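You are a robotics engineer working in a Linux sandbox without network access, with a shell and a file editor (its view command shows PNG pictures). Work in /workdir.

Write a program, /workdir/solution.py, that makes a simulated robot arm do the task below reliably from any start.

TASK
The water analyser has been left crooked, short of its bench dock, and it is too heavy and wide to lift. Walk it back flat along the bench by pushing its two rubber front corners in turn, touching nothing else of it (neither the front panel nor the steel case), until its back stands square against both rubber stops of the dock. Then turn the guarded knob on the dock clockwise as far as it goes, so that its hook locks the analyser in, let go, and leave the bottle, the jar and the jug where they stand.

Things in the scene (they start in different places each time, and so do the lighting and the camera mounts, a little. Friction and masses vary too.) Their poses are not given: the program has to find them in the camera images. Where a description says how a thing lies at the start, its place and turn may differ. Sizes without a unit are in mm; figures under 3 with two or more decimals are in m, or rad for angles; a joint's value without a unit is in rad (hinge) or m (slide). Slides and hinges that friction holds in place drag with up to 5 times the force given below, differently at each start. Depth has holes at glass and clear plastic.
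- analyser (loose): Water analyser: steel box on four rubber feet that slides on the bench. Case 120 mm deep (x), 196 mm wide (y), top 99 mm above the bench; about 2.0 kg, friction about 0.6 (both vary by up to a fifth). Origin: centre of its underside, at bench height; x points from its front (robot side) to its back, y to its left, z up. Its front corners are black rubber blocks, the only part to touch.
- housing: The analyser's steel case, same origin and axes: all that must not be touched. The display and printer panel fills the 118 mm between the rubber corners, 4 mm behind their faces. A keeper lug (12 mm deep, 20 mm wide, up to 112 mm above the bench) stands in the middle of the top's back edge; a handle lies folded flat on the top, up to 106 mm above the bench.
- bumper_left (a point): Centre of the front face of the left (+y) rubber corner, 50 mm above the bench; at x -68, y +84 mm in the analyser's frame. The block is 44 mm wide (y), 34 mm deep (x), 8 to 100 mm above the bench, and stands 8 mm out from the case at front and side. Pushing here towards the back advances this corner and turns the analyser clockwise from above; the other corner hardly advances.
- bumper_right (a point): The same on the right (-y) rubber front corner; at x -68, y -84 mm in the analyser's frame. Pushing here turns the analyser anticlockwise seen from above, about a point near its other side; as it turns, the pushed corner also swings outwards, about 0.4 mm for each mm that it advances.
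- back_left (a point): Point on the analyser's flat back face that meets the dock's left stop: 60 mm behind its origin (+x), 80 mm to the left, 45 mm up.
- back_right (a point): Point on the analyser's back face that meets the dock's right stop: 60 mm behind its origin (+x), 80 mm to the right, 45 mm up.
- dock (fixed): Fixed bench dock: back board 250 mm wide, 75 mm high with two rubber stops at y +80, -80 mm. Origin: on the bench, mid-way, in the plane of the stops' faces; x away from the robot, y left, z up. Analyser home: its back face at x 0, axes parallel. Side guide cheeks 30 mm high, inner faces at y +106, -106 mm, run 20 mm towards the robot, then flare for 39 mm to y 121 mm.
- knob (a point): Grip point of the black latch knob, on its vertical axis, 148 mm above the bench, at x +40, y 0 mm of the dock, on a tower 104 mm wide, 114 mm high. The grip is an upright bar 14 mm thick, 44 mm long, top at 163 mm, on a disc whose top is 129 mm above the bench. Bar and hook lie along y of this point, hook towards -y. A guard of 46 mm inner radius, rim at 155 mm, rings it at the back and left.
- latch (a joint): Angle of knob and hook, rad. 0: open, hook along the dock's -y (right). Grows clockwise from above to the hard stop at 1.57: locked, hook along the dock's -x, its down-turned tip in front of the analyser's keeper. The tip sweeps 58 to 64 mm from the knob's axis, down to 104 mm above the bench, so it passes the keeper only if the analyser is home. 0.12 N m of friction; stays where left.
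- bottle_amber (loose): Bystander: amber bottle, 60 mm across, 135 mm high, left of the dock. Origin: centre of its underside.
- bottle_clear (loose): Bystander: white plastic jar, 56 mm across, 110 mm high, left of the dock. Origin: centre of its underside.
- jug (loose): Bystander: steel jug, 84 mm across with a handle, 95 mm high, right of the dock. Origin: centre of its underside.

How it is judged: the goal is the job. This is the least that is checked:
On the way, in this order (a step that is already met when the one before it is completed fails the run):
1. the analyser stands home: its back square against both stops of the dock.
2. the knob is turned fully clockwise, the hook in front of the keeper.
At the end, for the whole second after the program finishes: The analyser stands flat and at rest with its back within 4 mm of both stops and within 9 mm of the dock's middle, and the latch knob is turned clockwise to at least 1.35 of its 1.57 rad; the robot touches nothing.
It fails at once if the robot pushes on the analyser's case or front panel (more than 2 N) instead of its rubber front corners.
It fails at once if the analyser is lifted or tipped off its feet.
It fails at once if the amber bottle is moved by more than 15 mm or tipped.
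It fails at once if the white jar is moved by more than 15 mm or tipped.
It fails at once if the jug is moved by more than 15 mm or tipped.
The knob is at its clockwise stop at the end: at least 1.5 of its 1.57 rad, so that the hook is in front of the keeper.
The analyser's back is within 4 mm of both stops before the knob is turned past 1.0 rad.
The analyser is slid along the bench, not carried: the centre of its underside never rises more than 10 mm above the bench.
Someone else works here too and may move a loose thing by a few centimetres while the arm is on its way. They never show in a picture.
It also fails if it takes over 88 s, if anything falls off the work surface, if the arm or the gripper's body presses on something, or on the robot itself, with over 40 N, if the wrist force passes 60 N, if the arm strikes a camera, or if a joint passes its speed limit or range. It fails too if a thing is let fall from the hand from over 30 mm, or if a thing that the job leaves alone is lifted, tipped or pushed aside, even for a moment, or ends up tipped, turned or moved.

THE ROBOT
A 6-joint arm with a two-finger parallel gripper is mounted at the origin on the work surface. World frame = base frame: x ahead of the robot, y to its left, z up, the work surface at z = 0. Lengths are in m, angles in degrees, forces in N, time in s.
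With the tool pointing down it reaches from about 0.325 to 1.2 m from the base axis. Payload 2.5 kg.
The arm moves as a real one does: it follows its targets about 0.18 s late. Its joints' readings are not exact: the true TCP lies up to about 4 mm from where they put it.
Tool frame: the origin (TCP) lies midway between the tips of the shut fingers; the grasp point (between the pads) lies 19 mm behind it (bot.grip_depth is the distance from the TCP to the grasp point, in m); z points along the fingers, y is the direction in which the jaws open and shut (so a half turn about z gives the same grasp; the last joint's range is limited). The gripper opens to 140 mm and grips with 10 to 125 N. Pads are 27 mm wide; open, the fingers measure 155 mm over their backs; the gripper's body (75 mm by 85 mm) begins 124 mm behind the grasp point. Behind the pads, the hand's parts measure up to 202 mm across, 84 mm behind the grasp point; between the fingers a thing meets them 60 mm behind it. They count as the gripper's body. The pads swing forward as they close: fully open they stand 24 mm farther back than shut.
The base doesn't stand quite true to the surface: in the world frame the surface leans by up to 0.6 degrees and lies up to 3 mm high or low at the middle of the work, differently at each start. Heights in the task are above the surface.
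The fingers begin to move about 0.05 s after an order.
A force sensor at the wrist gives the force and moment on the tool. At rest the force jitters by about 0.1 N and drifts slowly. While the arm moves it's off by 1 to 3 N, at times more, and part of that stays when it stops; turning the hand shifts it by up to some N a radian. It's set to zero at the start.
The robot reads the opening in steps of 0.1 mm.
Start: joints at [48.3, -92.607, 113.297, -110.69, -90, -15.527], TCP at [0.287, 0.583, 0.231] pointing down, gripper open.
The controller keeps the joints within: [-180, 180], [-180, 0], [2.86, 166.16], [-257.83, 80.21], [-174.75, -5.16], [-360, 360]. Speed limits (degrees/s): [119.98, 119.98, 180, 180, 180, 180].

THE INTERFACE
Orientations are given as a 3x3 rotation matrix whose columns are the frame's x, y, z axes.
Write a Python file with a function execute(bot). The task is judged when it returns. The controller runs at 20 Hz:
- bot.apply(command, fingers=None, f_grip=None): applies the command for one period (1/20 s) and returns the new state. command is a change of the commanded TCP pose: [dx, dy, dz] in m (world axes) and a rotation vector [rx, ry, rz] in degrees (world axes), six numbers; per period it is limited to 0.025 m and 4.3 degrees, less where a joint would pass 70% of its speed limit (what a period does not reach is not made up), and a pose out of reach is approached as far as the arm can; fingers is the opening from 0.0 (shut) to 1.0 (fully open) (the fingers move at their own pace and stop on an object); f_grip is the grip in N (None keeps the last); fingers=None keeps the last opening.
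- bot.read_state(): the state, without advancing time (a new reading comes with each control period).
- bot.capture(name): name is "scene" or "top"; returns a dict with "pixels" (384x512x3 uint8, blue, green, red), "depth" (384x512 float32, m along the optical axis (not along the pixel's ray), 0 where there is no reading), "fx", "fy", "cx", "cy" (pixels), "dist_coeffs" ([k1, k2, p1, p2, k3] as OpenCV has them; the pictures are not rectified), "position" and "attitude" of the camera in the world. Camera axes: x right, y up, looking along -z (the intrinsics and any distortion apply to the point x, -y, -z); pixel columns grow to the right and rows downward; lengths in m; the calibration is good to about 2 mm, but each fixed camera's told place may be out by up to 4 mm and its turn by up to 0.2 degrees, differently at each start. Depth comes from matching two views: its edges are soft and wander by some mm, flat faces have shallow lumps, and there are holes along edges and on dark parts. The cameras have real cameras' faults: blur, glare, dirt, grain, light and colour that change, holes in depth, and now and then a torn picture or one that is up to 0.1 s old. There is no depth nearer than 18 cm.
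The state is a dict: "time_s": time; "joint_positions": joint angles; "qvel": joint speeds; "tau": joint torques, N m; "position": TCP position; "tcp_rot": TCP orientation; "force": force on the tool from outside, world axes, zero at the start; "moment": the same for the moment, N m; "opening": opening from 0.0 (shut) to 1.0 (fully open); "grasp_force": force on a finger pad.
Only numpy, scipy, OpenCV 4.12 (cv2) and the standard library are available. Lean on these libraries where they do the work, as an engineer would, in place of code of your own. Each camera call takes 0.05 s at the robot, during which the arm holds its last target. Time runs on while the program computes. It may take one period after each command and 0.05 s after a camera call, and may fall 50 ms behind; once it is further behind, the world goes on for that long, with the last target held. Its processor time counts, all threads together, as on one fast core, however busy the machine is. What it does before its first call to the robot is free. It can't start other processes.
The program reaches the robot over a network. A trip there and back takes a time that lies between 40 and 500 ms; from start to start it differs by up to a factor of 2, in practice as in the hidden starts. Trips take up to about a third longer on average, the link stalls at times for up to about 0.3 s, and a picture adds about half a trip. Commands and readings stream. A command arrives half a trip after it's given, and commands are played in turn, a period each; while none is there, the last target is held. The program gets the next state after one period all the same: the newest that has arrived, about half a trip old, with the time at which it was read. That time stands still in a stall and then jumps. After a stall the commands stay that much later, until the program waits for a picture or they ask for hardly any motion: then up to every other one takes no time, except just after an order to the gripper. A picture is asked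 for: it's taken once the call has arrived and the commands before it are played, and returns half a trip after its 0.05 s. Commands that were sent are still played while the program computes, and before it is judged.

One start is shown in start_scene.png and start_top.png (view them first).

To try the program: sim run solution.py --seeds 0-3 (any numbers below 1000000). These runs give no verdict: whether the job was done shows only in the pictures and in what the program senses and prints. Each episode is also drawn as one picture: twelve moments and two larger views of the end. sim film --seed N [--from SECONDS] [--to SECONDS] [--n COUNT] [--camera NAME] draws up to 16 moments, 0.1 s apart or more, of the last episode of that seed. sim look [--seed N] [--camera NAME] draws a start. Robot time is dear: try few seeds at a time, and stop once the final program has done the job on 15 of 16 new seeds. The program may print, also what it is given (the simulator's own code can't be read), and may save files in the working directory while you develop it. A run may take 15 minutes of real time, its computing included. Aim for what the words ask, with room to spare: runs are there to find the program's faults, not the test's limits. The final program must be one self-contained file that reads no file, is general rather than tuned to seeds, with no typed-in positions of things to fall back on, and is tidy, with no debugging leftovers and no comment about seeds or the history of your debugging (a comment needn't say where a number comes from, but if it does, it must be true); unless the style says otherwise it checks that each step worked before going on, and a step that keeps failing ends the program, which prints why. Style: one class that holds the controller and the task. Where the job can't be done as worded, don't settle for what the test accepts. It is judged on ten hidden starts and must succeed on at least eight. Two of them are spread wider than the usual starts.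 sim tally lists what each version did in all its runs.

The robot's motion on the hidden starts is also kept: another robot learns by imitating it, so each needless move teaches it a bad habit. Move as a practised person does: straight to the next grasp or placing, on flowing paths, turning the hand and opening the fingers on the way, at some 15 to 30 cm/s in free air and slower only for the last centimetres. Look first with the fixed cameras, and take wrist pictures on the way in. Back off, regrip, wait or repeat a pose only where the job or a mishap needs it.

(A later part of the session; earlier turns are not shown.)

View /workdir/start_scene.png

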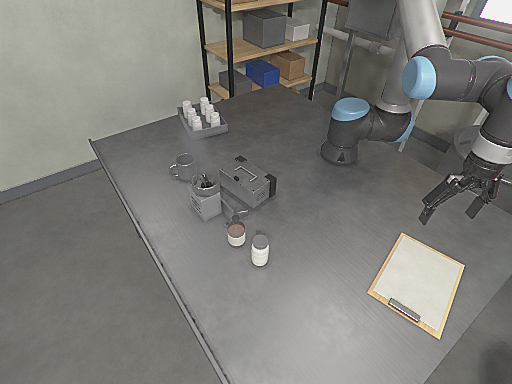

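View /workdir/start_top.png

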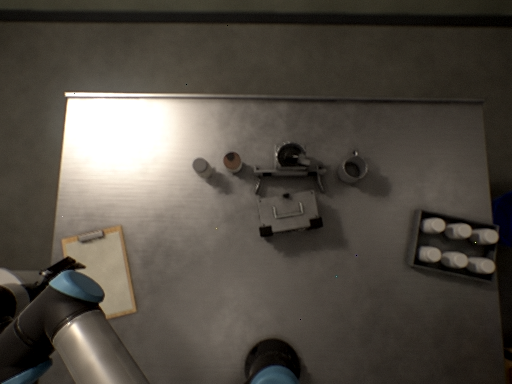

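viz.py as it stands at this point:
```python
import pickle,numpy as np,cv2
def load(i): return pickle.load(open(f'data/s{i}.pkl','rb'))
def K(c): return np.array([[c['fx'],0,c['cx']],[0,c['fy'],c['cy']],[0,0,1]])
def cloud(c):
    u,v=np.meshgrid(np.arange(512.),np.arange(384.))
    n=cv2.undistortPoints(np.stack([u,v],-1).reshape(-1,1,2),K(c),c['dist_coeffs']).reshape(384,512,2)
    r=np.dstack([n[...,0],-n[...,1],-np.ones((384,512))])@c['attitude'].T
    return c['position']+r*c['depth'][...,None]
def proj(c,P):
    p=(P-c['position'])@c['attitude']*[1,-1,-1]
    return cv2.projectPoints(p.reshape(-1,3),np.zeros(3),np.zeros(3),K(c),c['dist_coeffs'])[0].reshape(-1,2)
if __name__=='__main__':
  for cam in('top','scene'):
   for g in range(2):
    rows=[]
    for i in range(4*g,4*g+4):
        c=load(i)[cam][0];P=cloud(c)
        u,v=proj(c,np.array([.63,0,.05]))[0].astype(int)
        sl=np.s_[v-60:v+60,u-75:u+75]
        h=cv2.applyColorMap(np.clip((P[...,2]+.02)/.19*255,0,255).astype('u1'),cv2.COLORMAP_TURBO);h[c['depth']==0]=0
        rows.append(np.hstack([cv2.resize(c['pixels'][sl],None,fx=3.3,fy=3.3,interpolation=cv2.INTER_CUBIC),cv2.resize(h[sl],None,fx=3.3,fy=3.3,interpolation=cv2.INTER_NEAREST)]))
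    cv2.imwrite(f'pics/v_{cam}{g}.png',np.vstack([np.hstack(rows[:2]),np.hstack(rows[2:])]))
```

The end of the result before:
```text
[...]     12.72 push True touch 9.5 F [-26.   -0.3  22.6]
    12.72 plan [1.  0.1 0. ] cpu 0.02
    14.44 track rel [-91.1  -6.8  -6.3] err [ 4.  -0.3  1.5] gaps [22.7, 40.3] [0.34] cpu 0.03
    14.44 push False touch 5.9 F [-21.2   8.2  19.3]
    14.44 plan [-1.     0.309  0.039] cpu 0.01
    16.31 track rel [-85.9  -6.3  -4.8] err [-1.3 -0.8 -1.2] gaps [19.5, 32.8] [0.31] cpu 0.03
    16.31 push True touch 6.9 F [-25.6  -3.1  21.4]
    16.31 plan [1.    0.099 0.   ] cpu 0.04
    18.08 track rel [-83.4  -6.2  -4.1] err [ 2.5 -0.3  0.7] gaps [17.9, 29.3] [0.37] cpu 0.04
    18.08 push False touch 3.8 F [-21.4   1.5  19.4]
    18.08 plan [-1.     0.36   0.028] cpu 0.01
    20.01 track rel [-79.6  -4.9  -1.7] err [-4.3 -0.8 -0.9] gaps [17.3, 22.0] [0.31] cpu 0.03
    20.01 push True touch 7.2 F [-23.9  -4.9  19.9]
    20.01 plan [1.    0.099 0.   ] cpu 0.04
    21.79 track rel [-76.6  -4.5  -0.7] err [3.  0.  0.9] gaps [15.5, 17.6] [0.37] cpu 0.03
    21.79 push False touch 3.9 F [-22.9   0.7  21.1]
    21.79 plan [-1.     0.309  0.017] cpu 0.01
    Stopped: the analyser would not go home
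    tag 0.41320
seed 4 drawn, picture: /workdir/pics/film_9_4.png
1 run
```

View /workdir/pics/film_9_4.png

```bash
cd /workdir; cat > lg.py <<'E'
import pickle,sys,numpy as np
np.set_printoptions(suppress=True,linewidth=200)
d=pickle.load(open(f'data/r_{sys.argv[1]}.pkl','rb'));D=d['dock'];c,s=np.cos(D[2]),np.sin(D[2]);R=np.array([[c,-s,0],[s,c,0],[0,0,1]]);o=np.r_[D[:2],0]
F=lambda v,p=1:' '.join(f'{x:6.{p}f}' for x in v)
for ph,h,st,f0,m0 in d['log'][::int(sys.argv[4]) if len(sys.argv)>4 else 1]:
    if float(sys.argv[2])<=st['time_s']<=float(sys.argv[3]):
        T=st['tcp_rot'];print(f"{st['time_s']:5.2f} {ph[:4]} c",F((h[:3]-o)@R*1e3),f"{np.degrees(h[3]-D[2]):5.1f} |",F((st['position']-o)@R*1e3),f"{np.degrees(np.arctan2(T[1,0],T[0,0])-D[2]):5.1f} F",F((st['force']-f0)@R),'M',F((st['moment']-m0)@R,2),f"o {st['opening']*140:.1f} g {st['grasp_force']:.0f}")
E
python3 lg.py 0.41320 2.8 7.4
cat > pv.py <<'E'
import sys
from viz import *
d=pickle.load(open(f'data/r_{sys.argv[1]}.pkl','rb'));T=[]
P=d['pics'];P=P if len(P)<=16 else P[:12]+P[-4:]
for n,st,c in P:
    u,v=proj(c,np.r_[d['dock'][:2]-[.08,0],.1])[0].astype(int)
    a=cv2.resize(c['pixels'][v-60:v+60,u-70:u+70],None,fx=3.3,fy=3.3,interpolation=cv2.INTER_CUBIC);cv2.putText(a,'%.1f'%st['time_s'],(5,20),0,.6,(0,255,255),2);T.append(a)
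while len(T)%4:T.append(0*a)
cv2.imwrite('pics/pv.png',np.vstack([np.hstack(T[i:i+4]) for i in range(0,len(T),4)]))
E
python3 pv.py 0.41320
```

View /workdir/pics/pv.png

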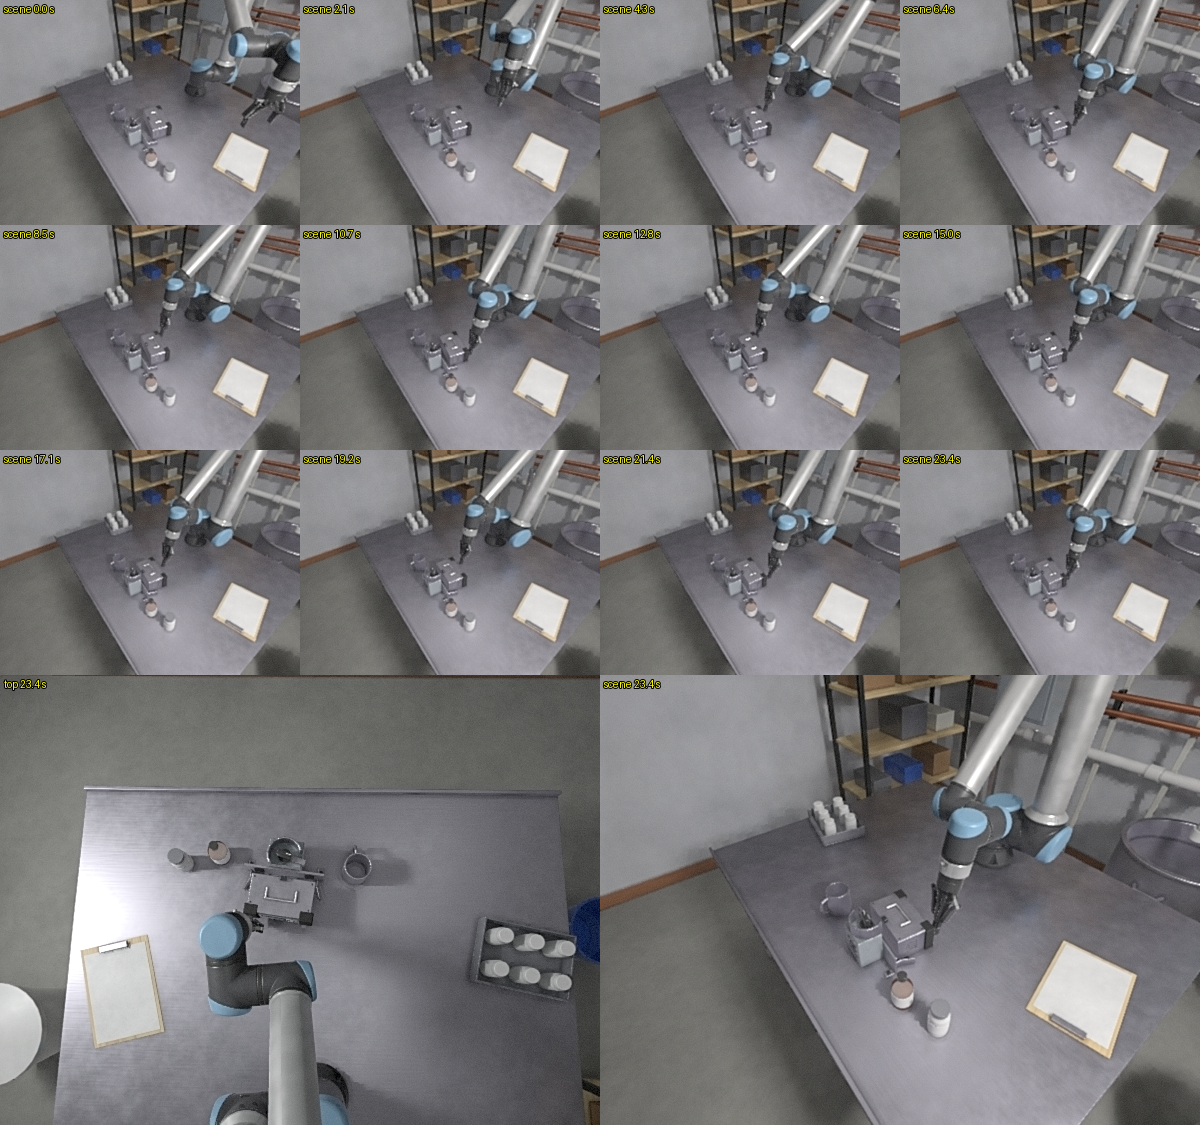

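```text
 2.83 appr c -265.4  -52.7  137.8  -9.9 | -274.7  -24.9  154.8  -5.2 F    1.0    0.8   -0.1 M  -0.02   0.36  -0.02 o 0.0 g 0
 2.88 appr c -263.9  -57.0  134.5 -10.6 | -271.6  -33.6  149.7  -6.7 F   -0.5    0.9    0.1 M  -0.01   0.37  -0.02 o 0.0 g 0
 2.93 appr c -262.8  -60.1  132.0 -11.2 | -269.1  -41.2  144.9  -8.0 F   -0.2    1.3    0.3 M  -0.00   0.37  -0.03 o 0.0 g 0
 2.98 appr c -262.2  -61.7  130.7 -11.4 | -266.9  -47.5  140.7  -9.0 F   -0.1    1.3   -0.7 M  -0.01   0.39  -0.03 o 0.0 g 0
 3.39 push c -261.9  -62.5  130.0 -11.6 | -262.0  -62.3  130.1 -11.5 F   -0.0    0.4    0.5 M   0.01  -0.00   0.00 o 0.0 g 0
 3.43 push c -261.9  -62.5  129.1 -11.6 | -261.9  -62.4  130.1 -11.6 F    0.0    0.2    0.4 M   0.00  -0.00   0.01 o 0.0 g 0
 3.49 push c -261.8  -62.6  126.6 -11.6 | -261.9  -62.5  130.0 -11.6 F   -0.1    0.4    0.6 M   0.02   0.00   0.01 o 0.0 g 0
 3.54 push c -261.8  -62.6  122.3 -11.5 | -261.8  -62.5  129.6 -11.6 F   -0.2    0.4    1.0 M   0.01  -0.01   0.01 o 0.0 g 0
 3.58 push c -261.6  -62.7  116.3 -11.5 | -261.7  -62.5  128.7 -11.6 F   -0.1    0.6    1.5 M   0.02  -0.01   0.02 o 0.0 g 0
 3.63 push c -261.4  -62.8  108.6 -11.5 | -261.6  -62.6  126.5 -11.6 F   -0.3    0.8    1.1 M   0.03  -0.02   0.01 o 0.0 g 0
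 3.69 push c -260.8  -63.0   99.2 -11.5 | -261.4  -62.6  122.3 -11.5 F   -0.8   -0.1    1.4 M   0.01  -0.00   0.01 o 0.0 g 0
 3.74 push c -259.7  -63.3   88.1 -11.4 | -261.2  -62.7  116.9 -11.5 F   -0.4    0.1    1.7 M   0.02   0.01   0.02 o 0.0 g 0
 3.79 push c -257.6  -63.7   76.4 -11.4 | -260.6  -62.8  110.0 -11.5 F   -0.5    0.7    1.7 M   0.01   0.01   0.01 o 0.0 g 0
 3.84 push c -254.6  -64.4   66.6 -11.4 | -259.8  -63.0  101.5 -11.5 F   -1.0    0.3    2.1 M   0.02   0.03   0.02 o 0.0 g 0
 3.89 push c -250.8  -65.2   59.0 -11.4 | -258.5  -63.3   91.8 -11.4 F   -1.5    0.1   -0.0 M   0.02   0.05   0.01 o 0.0 g 0
 3.94 push c -246.2  -66.1   53.3 -11.3 | -256.7  -63.8   81.9 -11.4 F   -1.6   -0.1   -0.6 M   0.02   0.10   0.01 o 0.0 g 0
 3.97 push c -241.2  -67.1   49.5 -11.3 | -255.6  -64.0   77.2 -11.4 F   -0.9   -0.7   -1.1 M   0.03   0.10   0.02 o 0.0 g 0
 3.97 push c -236.8  -68.0   47.4 -11.3 | -255.6  -64.0   77.2 -11.4 F   -0.9   -0.7   -1.1 M   0.03   0.10   0.02 o 0.0 g 0
 3.97 push c -233.2  -68.7   46.3 -11.3 | -255.6  -64.0   77.2 -11.4 F   -0.9   -0.7   -1.1 M   0.03   0.10   0.02 o 0.0 g 0
 3.97 push c -230.3  -69.3   45.6 -11.3 | -255.6  -64.0   77.2 -11.4 F   -0.9   -0.7   -1.1 M   0.03   0.10   0.02 o 0.0 g 0
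 4.19 push c -227.4  -69.9   45.3 -11.3 | -240.9  -67.2   51.3 -11.4 F    0.2   -0.8   -0.6 M  -0.01  -0.08   0.01 o 0.0 g 0
 4.24 push c -224.5  -70.5   45.0 -11.3 | -239.2  -67.6   49.5 -11.4 F    0.2   -0.4   -0.6 M   0.00  -0.05   0.01 o 0.0 g 0
 4.29 push c -221.8  -71.2   45.0 -11.2 | -238.0  -67.8   48.5 -11.3 F   -0.8    0.0   -0.5 M   0.02   0.07   0.01 o 0.0 g 0
 4.34 push c -219.9  -72.4   45.0 -10.6 | -236.4  -68.1   47.6 -11.3 F   -0.9    0.2   -0.1 M   0.02   0.07   0.02 o 0.0 g 0
 4.39 push c -218.0  -73.7   45.0  -9.9 | -234.2  -68.5   46.9 -11.3 F   -0.9    0.2    0.0 M   0.03   0.04   0.02 o 0.0 g 0
 4.44 push c -216.1  -74.9   45.0  -9.3 | -231.7  -69.0   46.3 -11.3 F   -0.4   -0.1    0.1 M   0.02   0.02   0.02 o 0.0 g 0
 4.49 push c -214.1  -76.1   45.0  -8.6 | -229.1  -69.5   45.8 -11.3 F   -0.7    0.3   -0.2 M   0.03   0.01   0.01 o 0.0 g 0
 4.54 push c -212.2  -77.2   45.0  -8.0 | -226.4  -70.2   45.5 -11.3 F   -0.4    0.8   -0.3 M   0.05  -0.01   0.01 o 0.0 g 0
 4.59 push c -210.2  -78.4   45.0  -7.3 | -223.9  -71.0   45.3 -11.0 F   -0.4    0.8    0.1 M   0.05  -0.00   0.01 o 0.0 g 0
 4.64 push c -208.3  -79.5   45.0  -6.7 | -221.7  -71.9   45.2 -10.6 F   -0.0    0.1    0.0 M   0.02   0.00   0.01 o 0.0 g 0
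 4.69 push c -206.3  -80.6   45.0  -6.0 | -219.6  -73.0   45.1 -10.1 F   -0.3   -0.0    0.6 M   0.05   0.13   0.01 o 0.0 g 0
 4.74 push c -204.3  -81.6   45.0  -5.4 | -218.1  -73.8   44.7  -9.6 F  -23.3    6.3   22.2 M   1.86   6.45   0.18 o -0.0 g 12
 5.28 push c -202.3  -82.7   45.0  -4.8 | -203.4  -82.4   44.6  -4.8 F  -24.3    1.7   22.3 M   0.39   6.70  -0.02 o 0.0 g 12
 5.33 push c -203.4  -82.4   45.0  -4.9 | -203.3  -82.5   44.6  -4.8 F  -24.2    1.6   22.3 M   0.38   6.72  -0.02 o 0.0 g 12
 5.38 push c -205.5  -81.8   45.0  -5.0 | -203.3  -82.5   44.6  -4.8 F  -22.4    1.6   20.5 M   0.34   6.14  -0.03 o 0.0 g 11
 5.42 push c -209.3  -80.3   45.0  -5.4 | -203.5  -82.4   44.6  -4.8 F  -14.9    0.7   13.7 M   0.07   4.06  -0.05 o 0.0 g 7
 5.48 push c -214.4  -77.5   45.0  -5.9 | -204.3  -82.1   44.9  -4.9 F    0.3   -0.6    0.1 M  -0.15  -0.01  -0.00 o 0.0 g 0
 5.53 push c -220.0  -72.9   45.0  -6.4 | -206.1  -81.3   45.1  -5.1 F    0.4   -0.4   -0.2 M  -0.11  -0.11   0.00 o 0.0 g 0
 5.58 push c -224.8  -66.8   45.0  -6.9 | -209.3  -79.7   45.1  -5.4 F    0.6   -0.0    0.7 M  -0.14  -0.10   0.00 o 0.0 g 0
 5.63 push c -228.6  -59.1   45.0  -7.3 | -213.4  -76.9   45.1  -5.8 F    0.3   -0.4    0.5 M  -0.13  -0.03  -0.00 o 0.0 g 0
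 5.68 push c -231.3  -49.5   45.0  -7.6 | -217.7  -72.8   45.0  -6.2 F   -0.0   -0.7    0.8 M  -0.15   0.03  -0.01 o 0.0 g 0
 5.73 push c -232.8  -37.8   45.0  -7.8 | -221.9  -67.3   45.0  -6.6 F    0.1   -1.2    1.1 M  -0.16   0.07  -0.02 o 0.0 g 0
 5.78 push c -233.1  -24.4   45.0  -7.9 | -224.9  -61.4   45.0  -7.0 F   -1.2   -1.7    1.3 M  -0.17   0.08  -0.02 o 0.0 g 0
 5.83 push c -232.3  -10.6   45.0  -8.0 | -228.2  -51.2   44.9  -7.3 F   -1.2   -1.9    0.3 M  -0.17   0.10  -0.02 o 0.0 g 0
 5.88 push c -231.0    3.2   45.0  -8.0 | -230.0  -40.7   45.0  -7.6 F   -2.0   -1.6    0.1 M  -0.14   0.11  -0.01 o 0.0 g 0
 5.93 push c -229.6   17.0   45.0  -8.0 | -230.7  -29.0   45.1  -7.8 F   -1.2   -1.1   -0.3 M  -0.09   0.09  -0.00 o 0.0 g 0
 5.98 push c -227.9   30.7   45.0  -8.0 | -230.6  -16.5   45.2  -7.9 F   -0.7   -1.1    0.0 M  -0.06   0.06  -0.00 o 0.0 g 0
 6.03 push c -225.9   44.4   45.0  -8.0 | -230.0   -3.5   45.2  -7.9 F   -0.4   -1.0   -0.1 M  -0.04   0.04   0.01 o 0.0 g 0
 6.08 push c -223.5   57.1   45.0  -8.0 | -228.9    9.8   45.3  -8.0 F   -1.1    0.0    0.8 M  -0.03   0.04   0.00 o 0.0 g 0
 6.13 push c -220.8   67.9   45.0  -8.0 | -227.4   23.2   45.4  -8.0 F   -0.5    0.3   -0.7 M  -0.00   0.05   0.01 o 0.0 g 0
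 6.18 push c -217.7   76.9   45.0  -8.0 | -225.6   36.2   45.4  -8.0 F   -1.2    0.4    0.3 M   0.04   0.04   0.03 o 0.0 g 0
 6.23 push c -214.0   83.7   45.0  -8.0 | -223.4   48.5   45.4  -8.0 F   -0.8    0.8    0.3 M   0.09   0.04   0.04 o 0.0 g 0
 6.28 push c -209.8   88.4   45.0  -8.0 | -221.0   59.5   45.4  -8.0 F   -1.8    0.6    0.3 M   0.12   0.05   0.05 o 0.0 g 0
 6.33 push c -204.8   91.3   45.0  -8.0 | -218.1   69.0   45.3  -8.0 F   -1.8    1.1    0.1 M   0.14   0.05   0.04 o 0.0 g 0
 6.38 push c -199.1   92.9   45.0  -8.0 | -214.7   76.6   45.3  -8.0 F   -0.2    0.9    0.0 M   0.14   0.06   0.04 o 0.0 g 0
 6.43 push c -194.2   93.2   45.0  -8.0 | -210.7   82.5   45.3  -8.0 F   -1.7    0.9   -0.6 M   0.14   0.08   0.03 o 0.0 g 0
 6.48 push c -190.5   93.0   45.0  -8.0 | -206.2   86.7   45.2  -8.0 F   -1.2    0.8    0.3 M   0.12   0.03   0.03 o 0.0 g 0
 6.53 push c -187.5   92.8   45.0  -8.0 | -201.6   89.4   45.2  -8.0 F    0.2    1.1   -0.1 M   0.09  -0.01   0.04 o 0.0 g 0
 6.58 push c -184.5   92.4   45.0  -8.0 | -197.2   91.0   45.2  -8.0 F   -0.6    0.9    0.1 M   0.06  -0.04   0.02 o 0.0 g 0
 6.62 push c -181.6   92.0   45.0  -8.0 | -193.9   91.7   45.1  -8.0 F   -0.2    0.5    0.2 M   0.03  -0.04   0.02 o 0.0 g 0
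 6.68 push c -178.9   91.8   45.0  -8.2 | -189.7   92.1   45.1  -8.0 F   -0.7    0.2    0.2 M   0.01  -0.02   0.01 o 0.0 g 0
 6.72 push c -176.6   92.1   45.0  -8.8 | -187.0   92.1   45.0  -8.0 F   -0.8    0.7    0.3 M  -0.01  -0.01   0.02 o 0.0 g 0
 6.78 push c -174.3   92.4   45.0  -9.5 | -183.9   92.1   44.8  -8.1 F  -21.6    2.1   14.6 M   0.60   6.12   0.01 o 0.0 g 10
 7.10 push c -172.1   92.7   45.0 -10.1 | -173.7   93.3   44.7  -9.9 F  -19.8    7.8   15.4 M   2.57   5.62   0.39 o -0.0 g 10
 7.15 push c -173.3   92.7   45.0 -10.1 | -173.5   93.4   44.7 -10.0 F  -19.6    7.9   15.5 M   2.60   5.64   0.41 o -0.0 g 10
 7.20 push c -175.5   92.8   45.0  -9.9 | -173.4   93.4   44.7 -10.0 F  -18.5    7.9   14.6 M   2.59   5.35   0.41 o -0.0 g 10
 7.25 push c -179.8   92.6   45.0  -9.7 | -173.6   93.4   44.8 -10.0 F  -10.7    7.6    8.2 M   2.51   3.07   0.46 o -0.0 g 6
 7.30 push c -185.6   91.5   45.0  -9.4 | -174.4   93.2   44.9 -10.0 F    0.7    0.6    0.5 M   0.16   0.01   0.05 o 0.0 g 0
 7.35 push c -192.4   88.8   45.0  -9.1 | -176.3   92.7   45.1  -9.9 F    0.9    0.2    0.5 M   0.02  -0.14   0.02 o 0.0 g 0
 7.40 push c -198.6   84.4   45.0  -8.8 | -179.9   92.1   45.0  -9.7 F    0.4    0.5    0.4 M   0.07  -0.11   0.03 o 0.0 g 0
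```

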